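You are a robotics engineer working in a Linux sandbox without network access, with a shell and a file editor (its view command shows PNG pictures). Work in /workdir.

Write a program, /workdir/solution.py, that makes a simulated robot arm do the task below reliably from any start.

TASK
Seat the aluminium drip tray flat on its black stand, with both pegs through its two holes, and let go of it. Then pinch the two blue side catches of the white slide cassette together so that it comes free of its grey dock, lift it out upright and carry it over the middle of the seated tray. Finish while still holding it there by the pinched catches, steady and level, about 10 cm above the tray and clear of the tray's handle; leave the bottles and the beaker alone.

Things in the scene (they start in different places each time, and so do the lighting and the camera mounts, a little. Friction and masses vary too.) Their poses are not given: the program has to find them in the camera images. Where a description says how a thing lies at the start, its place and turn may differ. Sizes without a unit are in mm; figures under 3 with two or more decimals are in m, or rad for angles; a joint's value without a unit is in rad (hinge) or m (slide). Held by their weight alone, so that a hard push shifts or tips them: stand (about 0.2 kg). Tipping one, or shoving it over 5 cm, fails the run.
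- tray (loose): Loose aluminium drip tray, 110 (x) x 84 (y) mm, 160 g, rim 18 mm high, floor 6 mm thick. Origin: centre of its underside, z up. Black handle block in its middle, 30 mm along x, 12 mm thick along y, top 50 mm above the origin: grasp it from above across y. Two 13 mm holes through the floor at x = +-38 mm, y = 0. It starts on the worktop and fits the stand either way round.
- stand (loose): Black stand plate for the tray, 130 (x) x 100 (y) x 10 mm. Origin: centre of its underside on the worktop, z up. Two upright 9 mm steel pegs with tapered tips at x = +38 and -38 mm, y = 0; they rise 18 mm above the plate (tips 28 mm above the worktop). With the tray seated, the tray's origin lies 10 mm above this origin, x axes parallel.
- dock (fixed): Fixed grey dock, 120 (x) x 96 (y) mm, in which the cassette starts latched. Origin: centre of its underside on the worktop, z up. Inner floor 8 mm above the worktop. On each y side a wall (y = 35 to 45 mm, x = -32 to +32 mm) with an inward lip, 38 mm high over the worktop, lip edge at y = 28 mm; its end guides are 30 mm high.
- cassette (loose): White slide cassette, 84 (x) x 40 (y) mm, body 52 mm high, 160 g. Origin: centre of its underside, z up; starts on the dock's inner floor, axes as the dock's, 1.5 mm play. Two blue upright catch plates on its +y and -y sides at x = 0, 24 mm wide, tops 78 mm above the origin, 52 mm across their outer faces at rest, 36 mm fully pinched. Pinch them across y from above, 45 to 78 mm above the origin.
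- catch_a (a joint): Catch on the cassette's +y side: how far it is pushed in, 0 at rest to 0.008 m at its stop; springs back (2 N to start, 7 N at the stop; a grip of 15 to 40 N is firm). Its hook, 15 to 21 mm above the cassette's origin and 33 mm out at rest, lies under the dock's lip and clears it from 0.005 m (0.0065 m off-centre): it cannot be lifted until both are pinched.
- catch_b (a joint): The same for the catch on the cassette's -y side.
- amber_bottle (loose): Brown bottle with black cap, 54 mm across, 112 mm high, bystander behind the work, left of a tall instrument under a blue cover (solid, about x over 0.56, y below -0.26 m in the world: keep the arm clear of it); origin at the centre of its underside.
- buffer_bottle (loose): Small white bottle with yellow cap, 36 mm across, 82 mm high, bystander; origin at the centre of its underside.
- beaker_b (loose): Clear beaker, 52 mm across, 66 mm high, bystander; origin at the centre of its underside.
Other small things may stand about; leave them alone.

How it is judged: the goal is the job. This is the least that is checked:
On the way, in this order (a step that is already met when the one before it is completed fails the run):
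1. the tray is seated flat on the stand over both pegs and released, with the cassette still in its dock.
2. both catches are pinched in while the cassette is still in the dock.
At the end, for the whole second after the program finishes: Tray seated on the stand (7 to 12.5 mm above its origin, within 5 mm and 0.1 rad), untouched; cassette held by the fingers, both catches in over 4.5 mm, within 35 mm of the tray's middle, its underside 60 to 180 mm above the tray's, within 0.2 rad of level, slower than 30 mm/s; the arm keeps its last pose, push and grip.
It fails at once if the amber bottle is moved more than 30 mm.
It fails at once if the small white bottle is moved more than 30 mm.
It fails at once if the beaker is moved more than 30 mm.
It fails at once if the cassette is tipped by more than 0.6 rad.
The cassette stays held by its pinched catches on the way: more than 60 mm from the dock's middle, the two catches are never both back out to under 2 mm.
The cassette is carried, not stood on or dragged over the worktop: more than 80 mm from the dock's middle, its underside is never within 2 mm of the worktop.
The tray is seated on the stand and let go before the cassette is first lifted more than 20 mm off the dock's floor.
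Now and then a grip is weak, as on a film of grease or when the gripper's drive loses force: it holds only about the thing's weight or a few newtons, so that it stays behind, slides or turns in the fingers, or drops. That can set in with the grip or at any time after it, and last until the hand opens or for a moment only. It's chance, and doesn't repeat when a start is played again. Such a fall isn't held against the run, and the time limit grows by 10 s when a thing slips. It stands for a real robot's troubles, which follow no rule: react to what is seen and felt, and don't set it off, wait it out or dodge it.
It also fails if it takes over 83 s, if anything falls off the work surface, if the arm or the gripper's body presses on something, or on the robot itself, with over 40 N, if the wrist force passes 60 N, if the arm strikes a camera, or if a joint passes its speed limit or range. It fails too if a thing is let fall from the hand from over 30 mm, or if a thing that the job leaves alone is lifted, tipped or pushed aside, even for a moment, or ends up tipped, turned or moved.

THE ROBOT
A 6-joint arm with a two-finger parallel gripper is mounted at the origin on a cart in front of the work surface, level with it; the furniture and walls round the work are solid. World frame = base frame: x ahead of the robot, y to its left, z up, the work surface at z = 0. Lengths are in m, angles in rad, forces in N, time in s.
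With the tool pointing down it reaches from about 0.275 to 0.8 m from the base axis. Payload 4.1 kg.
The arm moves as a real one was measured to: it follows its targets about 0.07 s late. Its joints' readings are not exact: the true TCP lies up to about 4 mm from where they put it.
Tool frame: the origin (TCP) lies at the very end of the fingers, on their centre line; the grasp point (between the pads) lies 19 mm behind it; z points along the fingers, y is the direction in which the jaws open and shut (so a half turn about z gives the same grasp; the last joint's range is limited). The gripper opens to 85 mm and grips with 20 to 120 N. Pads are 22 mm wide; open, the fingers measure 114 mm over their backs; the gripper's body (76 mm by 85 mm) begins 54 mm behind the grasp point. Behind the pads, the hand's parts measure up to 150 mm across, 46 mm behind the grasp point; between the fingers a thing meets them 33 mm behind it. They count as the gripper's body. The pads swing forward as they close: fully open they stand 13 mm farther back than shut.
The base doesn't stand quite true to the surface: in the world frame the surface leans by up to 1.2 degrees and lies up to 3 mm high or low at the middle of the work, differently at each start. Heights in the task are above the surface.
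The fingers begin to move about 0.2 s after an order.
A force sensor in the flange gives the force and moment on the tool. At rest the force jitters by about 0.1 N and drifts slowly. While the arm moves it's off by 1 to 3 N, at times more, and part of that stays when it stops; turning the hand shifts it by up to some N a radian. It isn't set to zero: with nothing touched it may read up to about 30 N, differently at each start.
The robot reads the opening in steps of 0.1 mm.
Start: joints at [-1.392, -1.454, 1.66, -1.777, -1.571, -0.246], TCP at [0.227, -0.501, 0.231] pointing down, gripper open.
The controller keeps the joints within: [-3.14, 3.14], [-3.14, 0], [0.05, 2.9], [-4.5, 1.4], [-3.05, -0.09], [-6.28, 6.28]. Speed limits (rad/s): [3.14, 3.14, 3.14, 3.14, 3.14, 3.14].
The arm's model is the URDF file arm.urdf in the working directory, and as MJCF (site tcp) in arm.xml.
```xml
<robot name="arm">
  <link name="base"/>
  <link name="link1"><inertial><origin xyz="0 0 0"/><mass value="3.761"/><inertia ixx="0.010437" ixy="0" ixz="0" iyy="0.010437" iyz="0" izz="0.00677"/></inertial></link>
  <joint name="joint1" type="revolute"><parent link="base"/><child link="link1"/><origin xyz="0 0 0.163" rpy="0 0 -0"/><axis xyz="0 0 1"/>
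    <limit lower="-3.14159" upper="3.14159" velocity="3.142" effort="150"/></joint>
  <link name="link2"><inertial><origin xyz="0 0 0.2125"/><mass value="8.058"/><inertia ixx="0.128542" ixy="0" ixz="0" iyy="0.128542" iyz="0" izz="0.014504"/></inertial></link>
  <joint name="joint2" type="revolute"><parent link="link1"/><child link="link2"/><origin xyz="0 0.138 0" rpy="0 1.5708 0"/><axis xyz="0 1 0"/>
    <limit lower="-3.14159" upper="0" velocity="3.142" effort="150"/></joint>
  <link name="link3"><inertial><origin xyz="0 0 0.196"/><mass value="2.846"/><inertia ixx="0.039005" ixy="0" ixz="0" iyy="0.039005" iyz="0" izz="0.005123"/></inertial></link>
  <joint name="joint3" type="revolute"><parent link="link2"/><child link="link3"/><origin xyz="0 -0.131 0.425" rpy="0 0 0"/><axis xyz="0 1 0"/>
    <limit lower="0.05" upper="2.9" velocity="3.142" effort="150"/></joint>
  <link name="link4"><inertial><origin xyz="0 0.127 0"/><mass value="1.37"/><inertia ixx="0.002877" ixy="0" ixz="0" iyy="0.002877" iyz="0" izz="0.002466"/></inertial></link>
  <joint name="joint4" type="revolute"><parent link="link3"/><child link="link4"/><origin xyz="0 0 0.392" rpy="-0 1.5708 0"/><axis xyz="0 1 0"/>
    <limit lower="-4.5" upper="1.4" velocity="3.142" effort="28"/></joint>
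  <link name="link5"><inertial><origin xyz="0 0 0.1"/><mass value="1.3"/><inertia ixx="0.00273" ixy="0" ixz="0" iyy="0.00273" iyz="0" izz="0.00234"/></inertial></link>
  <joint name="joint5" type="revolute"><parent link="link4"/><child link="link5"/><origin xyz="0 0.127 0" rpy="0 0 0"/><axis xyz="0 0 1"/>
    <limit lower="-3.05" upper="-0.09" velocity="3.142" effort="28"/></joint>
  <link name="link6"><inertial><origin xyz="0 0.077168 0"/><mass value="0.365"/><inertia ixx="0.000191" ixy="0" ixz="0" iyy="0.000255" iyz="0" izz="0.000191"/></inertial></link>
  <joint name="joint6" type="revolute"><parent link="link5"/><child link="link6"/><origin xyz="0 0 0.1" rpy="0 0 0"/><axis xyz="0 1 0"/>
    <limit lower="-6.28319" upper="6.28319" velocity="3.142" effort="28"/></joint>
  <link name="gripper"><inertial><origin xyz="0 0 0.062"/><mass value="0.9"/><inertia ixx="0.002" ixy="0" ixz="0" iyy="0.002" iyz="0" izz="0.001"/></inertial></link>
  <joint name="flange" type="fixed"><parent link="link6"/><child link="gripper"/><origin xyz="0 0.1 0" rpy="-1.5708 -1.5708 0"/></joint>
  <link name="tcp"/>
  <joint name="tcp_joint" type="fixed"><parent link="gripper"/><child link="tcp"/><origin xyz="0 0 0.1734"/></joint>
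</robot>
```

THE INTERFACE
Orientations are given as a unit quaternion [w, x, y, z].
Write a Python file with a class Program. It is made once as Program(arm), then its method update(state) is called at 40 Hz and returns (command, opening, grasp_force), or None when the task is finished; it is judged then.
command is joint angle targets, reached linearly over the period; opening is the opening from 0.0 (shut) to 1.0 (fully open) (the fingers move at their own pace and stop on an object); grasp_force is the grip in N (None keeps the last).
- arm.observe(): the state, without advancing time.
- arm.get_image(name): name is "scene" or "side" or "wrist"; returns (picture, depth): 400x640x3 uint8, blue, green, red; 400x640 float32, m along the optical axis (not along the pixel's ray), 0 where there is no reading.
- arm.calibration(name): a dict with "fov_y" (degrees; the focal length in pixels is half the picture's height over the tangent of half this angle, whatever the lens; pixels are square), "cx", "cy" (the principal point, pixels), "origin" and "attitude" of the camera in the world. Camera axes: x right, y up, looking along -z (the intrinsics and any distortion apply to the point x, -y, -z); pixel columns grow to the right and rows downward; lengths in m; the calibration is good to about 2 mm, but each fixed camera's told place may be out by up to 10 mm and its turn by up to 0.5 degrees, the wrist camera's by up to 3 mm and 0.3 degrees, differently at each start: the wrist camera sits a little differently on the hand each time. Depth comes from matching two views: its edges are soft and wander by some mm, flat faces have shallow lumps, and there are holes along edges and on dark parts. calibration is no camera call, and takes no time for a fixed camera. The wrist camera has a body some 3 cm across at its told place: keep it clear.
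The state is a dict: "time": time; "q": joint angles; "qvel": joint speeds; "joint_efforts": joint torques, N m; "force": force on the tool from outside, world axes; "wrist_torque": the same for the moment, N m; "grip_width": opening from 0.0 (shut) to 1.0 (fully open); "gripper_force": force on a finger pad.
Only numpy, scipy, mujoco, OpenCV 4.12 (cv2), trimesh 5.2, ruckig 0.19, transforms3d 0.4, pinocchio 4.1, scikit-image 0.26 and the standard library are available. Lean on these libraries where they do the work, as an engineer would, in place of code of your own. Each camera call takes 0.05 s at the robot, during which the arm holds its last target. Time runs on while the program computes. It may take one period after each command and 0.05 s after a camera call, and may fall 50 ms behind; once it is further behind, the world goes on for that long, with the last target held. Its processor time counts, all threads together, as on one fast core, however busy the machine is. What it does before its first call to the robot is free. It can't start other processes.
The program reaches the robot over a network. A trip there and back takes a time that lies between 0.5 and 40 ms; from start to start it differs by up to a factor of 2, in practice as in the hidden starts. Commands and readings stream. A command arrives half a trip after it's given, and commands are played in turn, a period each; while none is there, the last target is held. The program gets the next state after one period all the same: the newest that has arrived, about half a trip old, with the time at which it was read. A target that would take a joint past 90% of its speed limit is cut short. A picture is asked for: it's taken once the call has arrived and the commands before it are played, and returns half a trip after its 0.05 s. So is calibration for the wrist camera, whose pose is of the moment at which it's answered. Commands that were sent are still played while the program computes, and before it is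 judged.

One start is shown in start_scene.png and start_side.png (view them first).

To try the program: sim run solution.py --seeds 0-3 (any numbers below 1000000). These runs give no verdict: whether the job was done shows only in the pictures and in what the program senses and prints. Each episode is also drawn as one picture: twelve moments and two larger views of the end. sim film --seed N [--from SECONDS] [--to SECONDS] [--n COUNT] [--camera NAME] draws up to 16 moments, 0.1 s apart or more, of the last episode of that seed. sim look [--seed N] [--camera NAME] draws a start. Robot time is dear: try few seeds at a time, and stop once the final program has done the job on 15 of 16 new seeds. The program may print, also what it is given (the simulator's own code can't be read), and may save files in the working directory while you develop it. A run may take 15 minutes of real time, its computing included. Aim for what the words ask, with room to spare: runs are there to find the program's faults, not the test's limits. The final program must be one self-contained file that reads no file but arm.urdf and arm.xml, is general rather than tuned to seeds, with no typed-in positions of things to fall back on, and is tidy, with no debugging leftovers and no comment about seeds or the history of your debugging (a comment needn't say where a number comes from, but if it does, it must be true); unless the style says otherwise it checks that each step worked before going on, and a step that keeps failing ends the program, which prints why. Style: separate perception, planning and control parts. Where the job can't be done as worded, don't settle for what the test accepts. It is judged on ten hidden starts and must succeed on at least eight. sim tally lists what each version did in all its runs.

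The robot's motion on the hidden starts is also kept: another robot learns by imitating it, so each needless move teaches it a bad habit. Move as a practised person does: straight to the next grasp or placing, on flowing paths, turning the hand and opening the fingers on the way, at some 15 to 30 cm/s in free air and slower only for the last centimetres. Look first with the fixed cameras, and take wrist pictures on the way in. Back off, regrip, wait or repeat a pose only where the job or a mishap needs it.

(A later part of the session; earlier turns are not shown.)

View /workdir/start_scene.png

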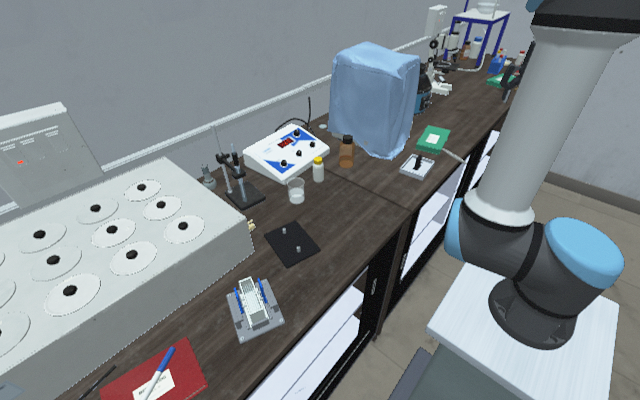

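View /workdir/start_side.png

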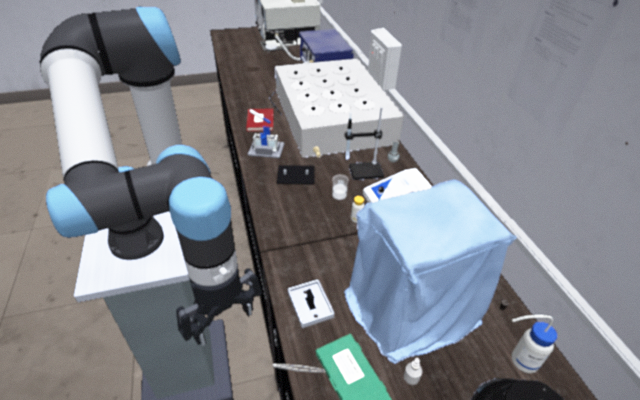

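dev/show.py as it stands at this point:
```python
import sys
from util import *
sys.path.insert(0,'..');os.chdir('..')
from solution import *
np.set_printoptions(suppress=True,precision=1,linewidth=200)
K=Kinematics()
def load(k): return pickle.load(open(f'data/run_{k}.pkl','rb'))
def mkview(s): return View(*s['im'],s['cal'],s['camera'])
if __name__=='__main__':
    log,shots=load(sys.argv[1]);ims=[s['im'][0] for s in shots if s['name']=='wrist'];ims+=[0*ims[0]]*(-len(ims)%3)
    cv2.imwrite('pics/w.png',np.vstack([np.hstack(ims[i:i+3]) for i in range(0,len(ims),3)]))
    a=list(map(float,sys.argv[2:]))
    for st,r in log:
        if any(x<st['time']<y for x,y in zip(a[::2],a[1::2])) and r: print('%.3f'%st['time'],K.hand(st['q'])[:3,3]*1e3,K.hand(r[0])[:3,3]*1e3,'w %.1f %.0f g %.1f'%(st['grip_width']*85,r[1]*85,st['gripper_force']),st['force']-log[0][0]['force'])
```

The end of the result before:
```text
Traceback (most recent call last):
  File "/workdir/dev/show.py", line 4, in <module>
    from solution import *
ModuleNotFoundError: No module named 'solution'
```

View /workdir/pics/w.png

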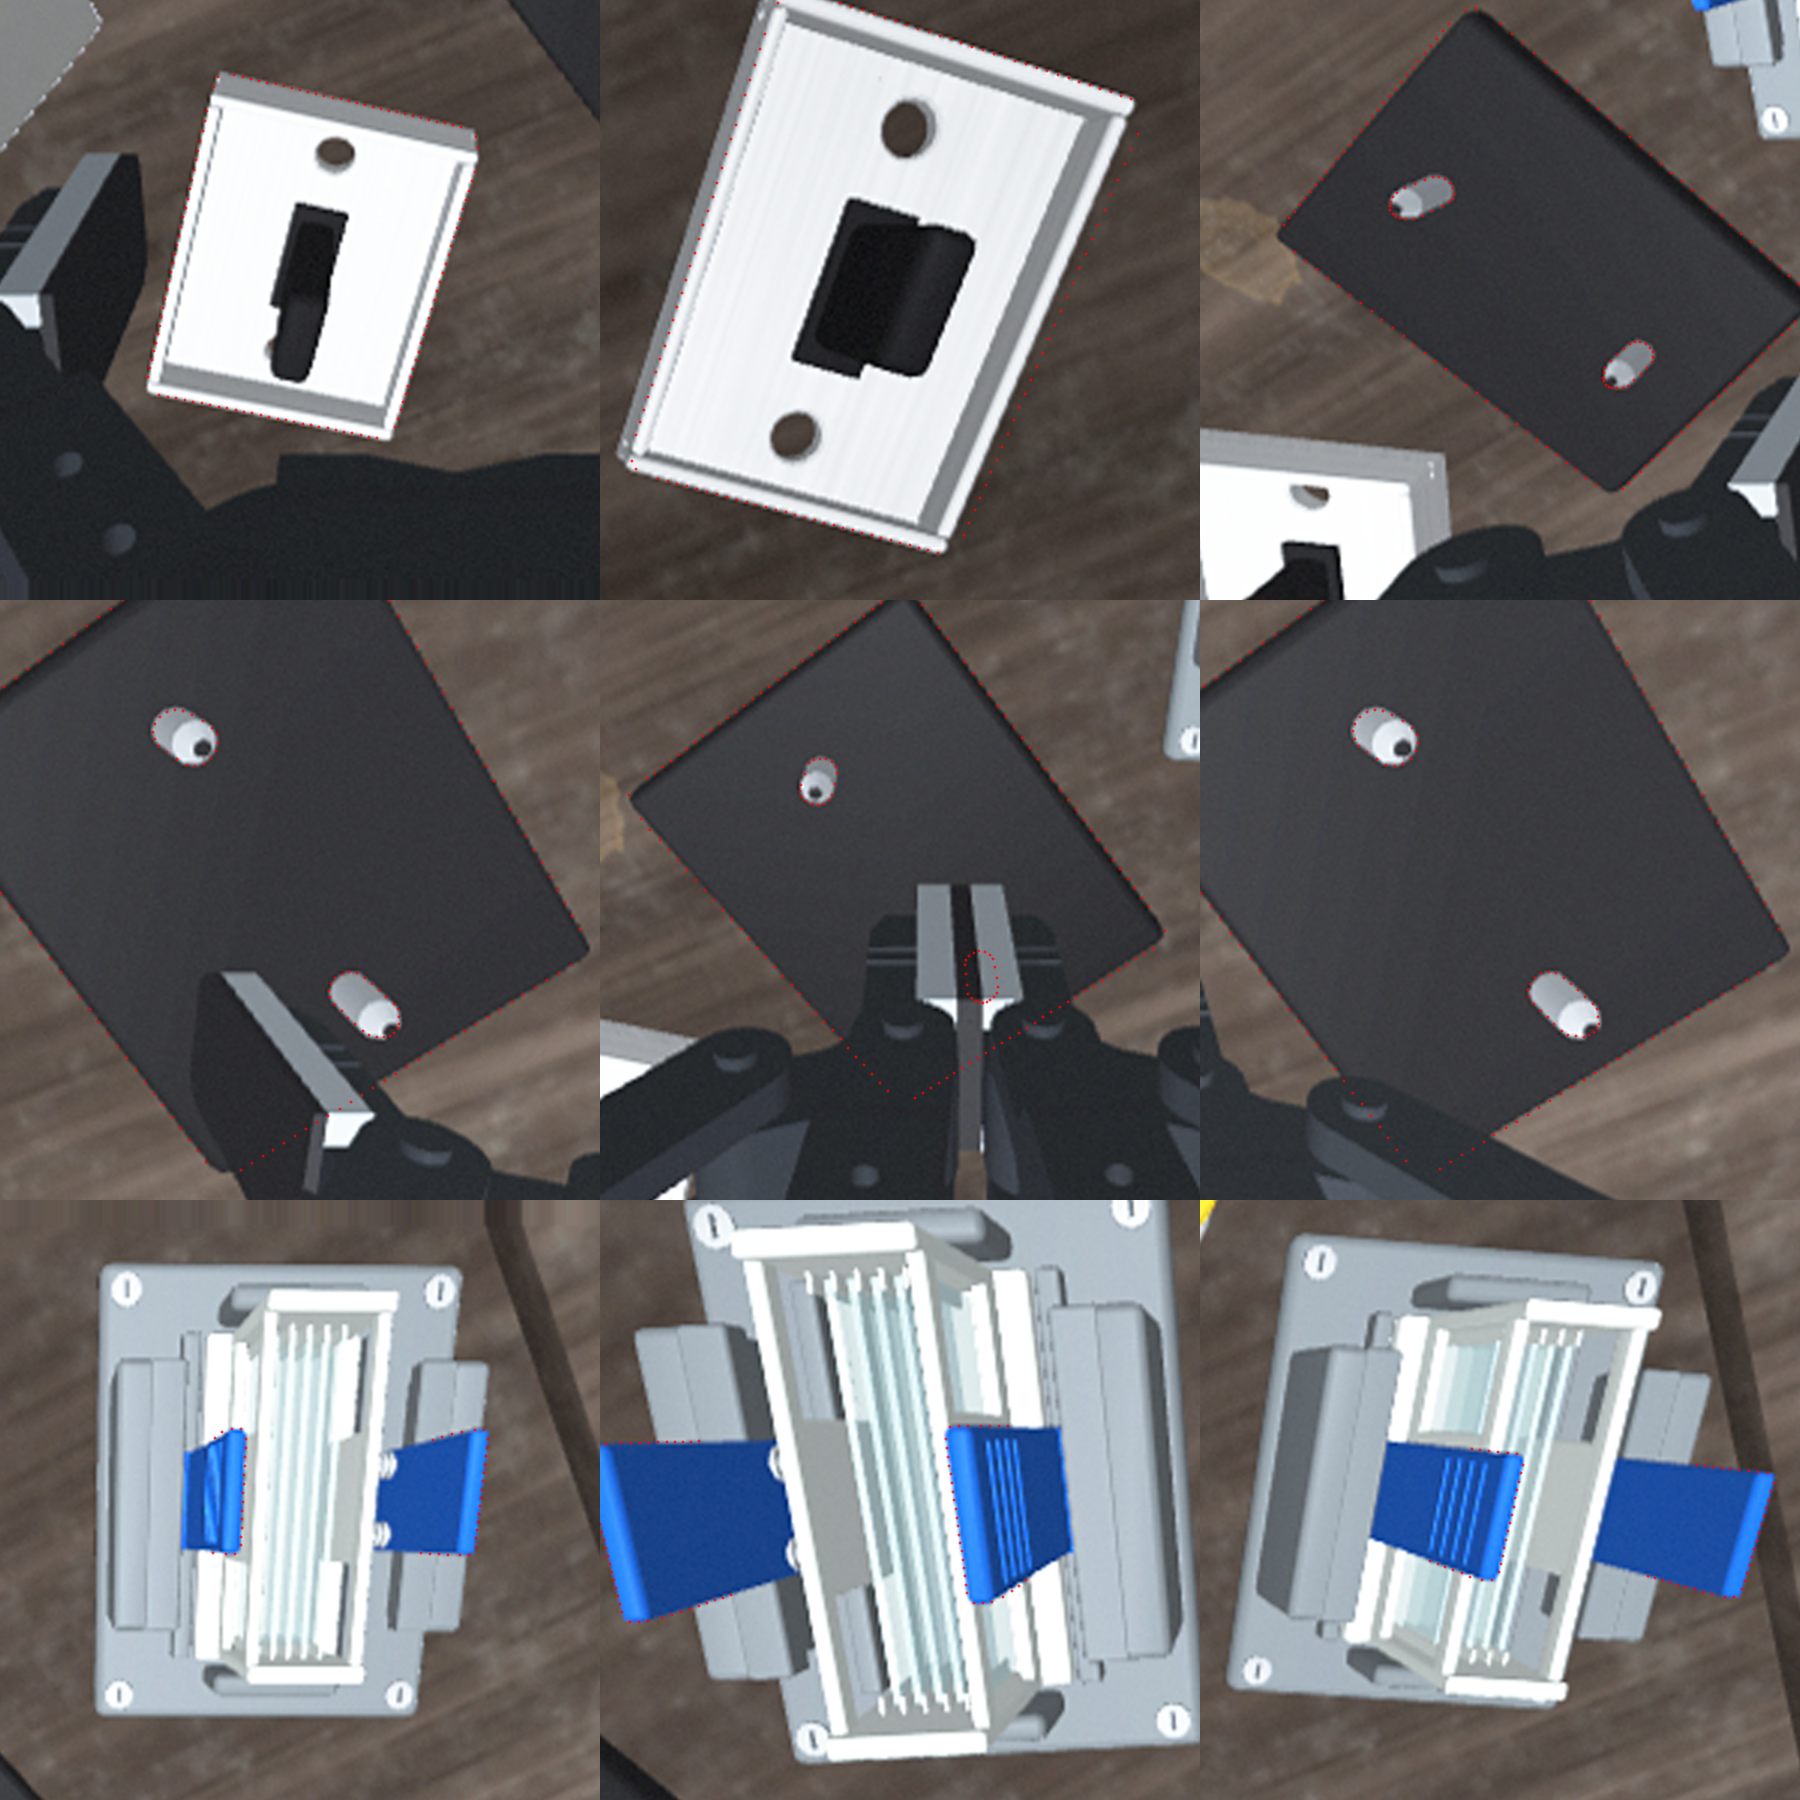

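```bash
cd /workdir/dev; sed -i "s#sys.path.insert(0,'..')#sys.path.insert(0,'/workdir')#" show.py; python show.py 08574 4.7 5.3 7.8 8.5 10.5 11.9
```

View /workdir/pics/w.png

```text
4.708 [461.9 251.3  33.5] [461.9 251.4  31.2] w 42.0 0 g 0.0 [-3.1 -0.1  0.5]
4.733 [461.8 251.3  32.5] [461.9 251.4  31. ] w 42.0 0 g 0.0 [-2.9 -0.1 -0.1]
4.758 [461.8 251.3  31.8] [461.9 251.4  31. ] w 42.0 0 g 0.0 [-3.1 -0.4 -0.9]
4.783 [461.8 251.3  31.3] [461.9 251.4  31. ] w 42.0 0 g 0.0 [-3.4 -0.3 -0.8]
4.808 [461.8 251.3  31.1] [461.9 251.4  31. ] w 42.0 0 g 0.0 [-3.5 -0.3 -0.5]
4.833 [461.8 251.3  30.9] [461.9 251.4  31. ] w 40.6 0 g 0.0 [-3.3 -0.  -0.5]
4.858 [461.8 251.3  30.9] [461.9 251.4  31. ] w 37.3 0 g 0.0 [-3.3 -0.1 -0.5]
4.883 [461.8 251.3  30.9] [461.9 251.4  31. ] w 33.8 0 g 0.0 [-3.3 -0.  -0.3]
4.908 [461.9 251.3  30.9] [461.9 251.4  31. ] w 30.0 0 g 0.0 [-3.  -0.1 -0.5]
4.933 [461.9 251.4  30.9] [461.9 251.4  31. ] w 26.3 0 g 0.0 [-3.2  0.2 -0.4]
4.958 [461.9 251.4  30.9] [461.9 251.4  31. ] w 22.5 0 g 0.0 [-3.3  0.1 -0.4]
4.983 [461.9 251.4  31. ] [461.9 251.4  31. ] w 18.8 0 g 0.0 [-3.2  0.1 -0.5]
5.008 [461.9 251.4  31. ] [461.9 251.4  31. ] w 15.0 0 g 0.0 [-3.3 -0.  -0.5]
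5.033 [461.9 251.4  31. ] [461.9 251.4  31. ] w 11.5 0 g 20.3 [-10.1  -5.8  17.8]
5.058 [462.  251.4  31.1] [461.9 251.4  31. ] w 11.4 0 g 30.2 [-3.7 -0.5 -1.4]
5.083 [462.  251.4  31.1] [461.9 251.4  31. ] w 11.4 0 g 30.5 [-2.9 -0.4  1.9]
5.108 [462.  251.4  31.1] [461.9 251.4  31. ] w 11.4 0 g 30.5 [-3.1 -0.4  1.6]
5.133 [462.  251.4  31.1] [461.9 251.4  31.1] w 11.4 0 g 30.5 [-3.1 -0.4  1.4]
5.158 [462.  251.4  31.1] [461.9 251.4  31.3] w 11.4 0 g 30.5 [-3.  -0.3  1. ]
5.183 [462.  251.4  31.1] [461.9 251.3  31.7] w 11.4 0 g 30.3 [-2.5 -0.2  0. ]
5.208 [461.9 251.4  31.1] [461.9 251.3  32.5] w 11.4 0 g 30.1 [-2.9 -0.4 -1.5]
5.233 [461.8 251.3  31.2] [461.9 251.3  33.6] w 11.4 0 g 30.0 [-2.8 -0.4 -2. ]
5.258 [461.7 251.3  31.4] [461.9 251.3  35.2] w 11.4 0 g 30.0 [-2.9 -0.7 -2.2]
5.283 [461.7 251.3  32. ] [461.9 251.3  37.2] w 11.4 0 g 30.0 [-2.7 -0.5 -3. ]
7.817 [513.2 104.   41.6] [513.4 104.   40.6] w 11.4 0 g 30.0 [-6.5 -3.  -2.1]
7.842 [513.2 104.   41.2] [513.4 104.1  40.3] w 11.4 0 g 30.0 [-6.5 -3.2 -1.7]
7.867 [513.2 104.   40.9] [513.4 104.1  40. ] w 11.4 0 g 30.0 [-6.4 -3.3 -1.5]
7.892 [513.2 104.   40.6] [513.4 104.1  39.7] w 11.4 0 g 30.0 [-6.3 -3.1 -1.5]
7.917 [513.2 104.1  40.3] [513.4 104.1  39.4] w 11.4 0 g 30.0 [-6.5 -2.5 -1.6]
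7.942 [513.2 104.1  40. ] [513.4 104.1  39.1] w 11.4 0 g 30.0 [-6.7 -3.2 -1.8]
7.967 [513.2 104.1  39.7] [513.4 104.1  38.8] w 11.4 0 g 30.2 [-7.  -3.1 -0.2]
7.992 [513.3 104.1  39.5] [513.4 104.1  38.4] w 11.4 0 g 31.1 [-8.7 -3.1  6.1]
8.017 [513.5 104.1  39.4] [513.5 104.1  39.4] w 11.4 42 g 31.6 [-9.  -2.8  9.7]
8.042 [513.6 104.1  39.3] [513.5 104.1  39.4] w 11.4 42 g 32.5 [-10.   -2.2  14.6]
8.067 [513.8 104.   39.4] [513.5 104.1  39.4] w 11.4 42 g 31.8 [-8.7 -2.7 10. ]
8.092 [513.7 104.   39.5] [513.5 104.1  39.4] w 11.4 42 g 30.8 [-6.5 -3.7  3.8]
8.117 [513.7 104.   39.6] [513.5 104.1  39.4] w 11.4 42 g 30.5 [-6.3 -3.6  1.9]
8.142 [513.7 104.   39.6] [513.5 104.1  39.4] w 11.4 42 g 30.5 [-6.1 -3.5  1.8]
8.167 [513.7 104.   39.6] [513.5 104.1  39.4] w 11.4 42 g 30.5 [-6.1 -3.4  1.9]
8.192 [513.7 104.   39.6] [513.5 104.1  39.4] w 11.4 42 g 30.5 [-5.8 -3.4  2.2]
8.217 [513.7 104.   39.6] [513.5 104.1  39.4] w 11.4 42 g 30.5 [-6.  -3.5  2.2]
8.242 [513.6 104.   39.6] [513.5 104.1  39.4] w 12.8 42 g 0.0 [-6.7 -3.3  0.4]
8.267 [513.6 104.   39.5] [513.5 104.1  39.4] w 16.1 42 g 0.0 [-6.8 -3.2  0.1]
8.292 [513.5 104.   39.5] [513.5 104.1  39.4] w 19.8 42 g 0.0 [-6.7 -3.3  0.1]
8.317 [513.5 104.1  39.4] [513.5 104.1  39.4] w 23.5 42 g 0.0 [-6.8 -3.2  0.4]
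8.400 [513.5 104.   39.4] [513.5 104.1  39.5] w 35.8 42 g 0.0 [-6.9 -3.6  0.4]
8.425 [513.5 104.1  39.4] [513.5 104.1  39.8] w 39.6 42 g 0.0 [-6.8 -3.5  0.4]
8.450 [513.5 104.1  39.4] [513.5 104.   40.3] w 41.6 42 g 0.0 [-6.8 -3.3  0.6]
8.475 [513.4 104.1  39.5] [513.5 104.   41.3] w 41.9 42 g 0.0 [-6.8 -3.6  0.3]
10.517 [544.1 -46.4  67.1] [544.2 -46.4  62.2] w 72.0 0 g 0.0 [-4.4 -0.5 -0.4]
10.542 [544.1 -46.4  65.4] [544.2 -46.3  61.5] w 72.0 0 g 0.0 [-3.8 -0.8  0.1]
10.567 [544.1 -46.4  64.1] [544.2 -46.3  61. ] w 72.0 0 g 0.0 [-4.1 -0.9  0. ]
10.592 [544.1 -46.4  62.9] [544.2 -46.3  60.7] w 72.0 0 g 0.0 [-3.8 -0.1  0.2]
10.617 [544.1 -46.3  62. ] [544.2 -46.3  60.6] w 72.0 0 g 0.0 [-3.9 -0.7 -0. ]
10.642 [544.1 -46.3  61.3] [544.2 -46.3  60.5] w 72.0 0 g 0.0 [-3.7 -1.5 -0.2]
10.667 [544.  -46.3  60.9] [544.2 -46.3  60.5] w 72.0 0 g 0.0 [-3.3 -0.9  0.5]
10.692 [544.1 -46.3  60.6] [544.2 -46.3  60.5] w 72.0 0 g 0.0 [-3.5 -0.6  0.4]
10.717 [544.1 -46.3  60.5] [544.2 -46.3  60.5] w 70.6 0 g 0.0 [-3.8 -0.7  0.7]
10.742 [544.1 -46.3  60.5] [544.2 -46.3  60.5] w 67.4 0 g 0.0 [-3.8 -0.7  0.4]
10.767 [544.1 -46.3  60.5] [544.2 -46.3  60.5] w 64.0 0 g 0.0 [-4.1 -0.4  0.7]
10.792 [544.1 -46.3  60.5] [544.2 -46.3  60.5] w 60.3 0 g 0.0 [-4.2 -0.6  0.6]
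10.817 [544.1 -46.3  60.5] [544.2 -46.3  60.5] w 56.7 0 g 0.0 [-4.  -0.5  0.6]
10.842 [544.2 -46.3  60.5] [544.2 -46.3  60.5] w 52.9 0 g 0.0 [-3.9 -0.4  0.7]
10.867 [544.2 -46.4  60.5] [544.2 -46.3  60.5] w 49.3 0 g 2.6 [-4.9 -0.9  5.2]
10.892 [544.3 -46.4  60.7] [544.2 -46.3  60.5] w 45.5 0 g 3.7 [-4.9 -0.3  7.4]
10.917 [544.4 -46.4  60.8] [544.2 -46.3  60.5] w 41.7 0 g 4.8 [-5.1  0.   8.9]
10.942 [544.5 -46.4  61. ] [544.2 -46.3  60.5] w 37.9 0 g 5.9 [-5.8  0.1 10.6]
10.967 [544.6 -46.5  61.1] [544.2 -46.3  60.5] w 34.2 0 g 15.6 [-11.1  -3.   26.2]
10.992 [544.9 -46.7  61.7] [544.2 -46.3  60.5] w 31.4 0 g 32.8 [-12.3   1.5  30.6]
11.017 [545.1 -46.7  62. ] [544.2 -46.3  60.5] w 31.0 0 g 33.2 [-9.6  0.3 20.3]
11.042 [545.  -46.7  62. ] [544.2 -46.3  60.5] w 31.0 0 g 33.3 [-9.   0.2 21.2]
11.067 [545.  -46.7  62. ] [544.2 -46.3  60.5] w 31.0 0 g 33.3 [-8.8  0.2 20.9]
11.092 [545.1 -46.7  62. ] [544.2 -46.3  60.5] w 31.0 0 g 33.3 [-8.8  0.3 21. ]
11.117 [545.  -46.7  62. ] [544.2 -46.3  60.6] w 31.0 0 g 33.3 [-9.   0.1 20.8]
11.142 [545.  -46.7  62. ] [544.2 -46.3  60.6] w 31.0 0 g 33.3 [-9.  -0.  20.9]
11.167 [545.  -46.7  62. ] [544.2 -46.3  60.7] w 31.0 0 g 33.2 [-8.9  0.1 20.6]
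11.192 [545.  -46.7  62. ] [544.2 -46.3  61. ] w 31.0 0 g 33.1 [-8.6  0.2 20. ]
11.217 [545.  -46.7  62.1] [544.2 -46.3  61.3] w 31.0 0 g 33.1 [-8.4  0.1 18.5]
11.242 [545.  -46.7  62.1] [544.2 -46.3  61.7] w 30.9 0 g 33.3 [-7.5 -0.2 16.7]
11.267 [544.9 -46.7  62.2] [544.2 -46.4  62.3] w 30.8 0 g 33.5 [-6.8 -0.5 13.7]
11.292 [544.9 -46.7  62.3] [544.2 -46.4  63. ] w 30.6 0 g 33.9 [-5.2 -1.1  8.7]
11.317 [544.8 -46.6  62.5] [544.2 -46.4  63.7] w 30.3 0 g 34.3 [-2.7 -1.8  2.6]
11.342 [544.6 -46.5  62.7] [544.2 -46.4  64.6] w 30.1 0 g 34.6 [-4.5 -0.1 -2.7]
11.367 [544.3 -46.4  62.9] [544.2 -46.4  65.6] w 30.1 0 g 34.7 [-5.2 -0.4 -3.1]
11.392 [544.1 -46.4  63.3] [544.2 -46.4  66.5] w 30.1 0 g 34.7 [-4.6 -0.2 -2.9]
11.417 [544.1 -46.4  64. ] [544.2 -46.4  67.6] w 30.1 0 g 34.7 [-4.4 -1.  -3.6]
11.442 [544.  -46.4  64.8] [544.2 -46.5  68.7] w 30.1 0 g 34.7 [-4.3 -0.8 -3.7]
11.467 [544.  -46.4  65.7] [544.2 -46.5  69.9] w 30.1 0 g 34.7 [-4.5 -0.5 -3.8]
11.492 [544.1 -46.4  66.7] [544.2 -46.5  71.4] w 30.1 0 g 34.7 [-4.6  0.1 -3.9]
11.517 [544.  -46.4  67.8] [544.2 -46.5  73. ] w 30.1 0 g 34.7 [-4.3 -0.4 -3.2]
11.542 [544.  -46.4  69. ] [544.2 -46.6  74.8] w 30.1 0 g 34.7 [-3.8 -0.5 -3.2]
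11.567 [544.  -46.4  70.3] [544.3 -46.6  76.9] w 30.1 0 g 34.7 [-4.3  0.1 -3.3]
11.592 [544.  -46.5  71.8] [544.3 -46.6  79.2] w 30.1 0 g 34.7 [-4.4  0.4 -2.4]
11.617 [544.  -46.5  73.5] [544.3 -46.7  81.8] w 30.1 0 g 34.7 [-4.9 -0.6 -2.5]
11.642 [544.  -46.5  75.4] [544.3 -46.7  84.5] w 30.1 0 g 34.7 [-4.6 -0.8 -1.4]
11.667 [544.  -46.5  77.5] [544.3 -46.7  87.3] w 30.1 0 g 34.7 [-4.2 -1.1 -2.8]
11.692 [544.  -46.6  79.9] [544.3 -46.8  90.2] w 30.1 0 g 34.7 [-4.3 -1.4 -1.9]
11.717 [544.1 -46.6  82.4] [544.3 -46.8  93.1] w 30.1 0 g 34.7 [-3.6 -1.1 -2.4]
11.742 [544.1 -46.7  85.2] [544.3 -46.9  96.1] w 30.1 0 g 34.7 [-3.7 -2.4 -2.6]
11.767 [544.1 -46.7  88. ] [544.4 -46.9  99. ] w 30.1 0 g 34.7 [-4.6 -0.9 -2.6]
11.792 [544.2 -46.8  90.9] [544.4 -47.  102. ] w 30.1 0 g 34.8 [-4.3 -0.6 -2.7]
11.817 [544.2 -46.8  93.9] [544.4 -47.  104.9] w 30.1 0 g 34.8 [-4.8 -0.8 -2.4]
11.842 [544.2 -46.9  96.8] [544.4 -47.1 107.9] w 30.1 0 g 34.8 [-4.6 -1.5 -2.4]
11.867 [544.2 -46.9  99.8] [544.4 -47.  110.9] w 30.1 0 g 34.8 [-5.5 -0.4 -3.1]
11.892 [544.3 -46.9 102.7] [544.4 -46.9 114. ] w 30.1 0 g 34.8 [-3.3 -1.5 -3. ]
```

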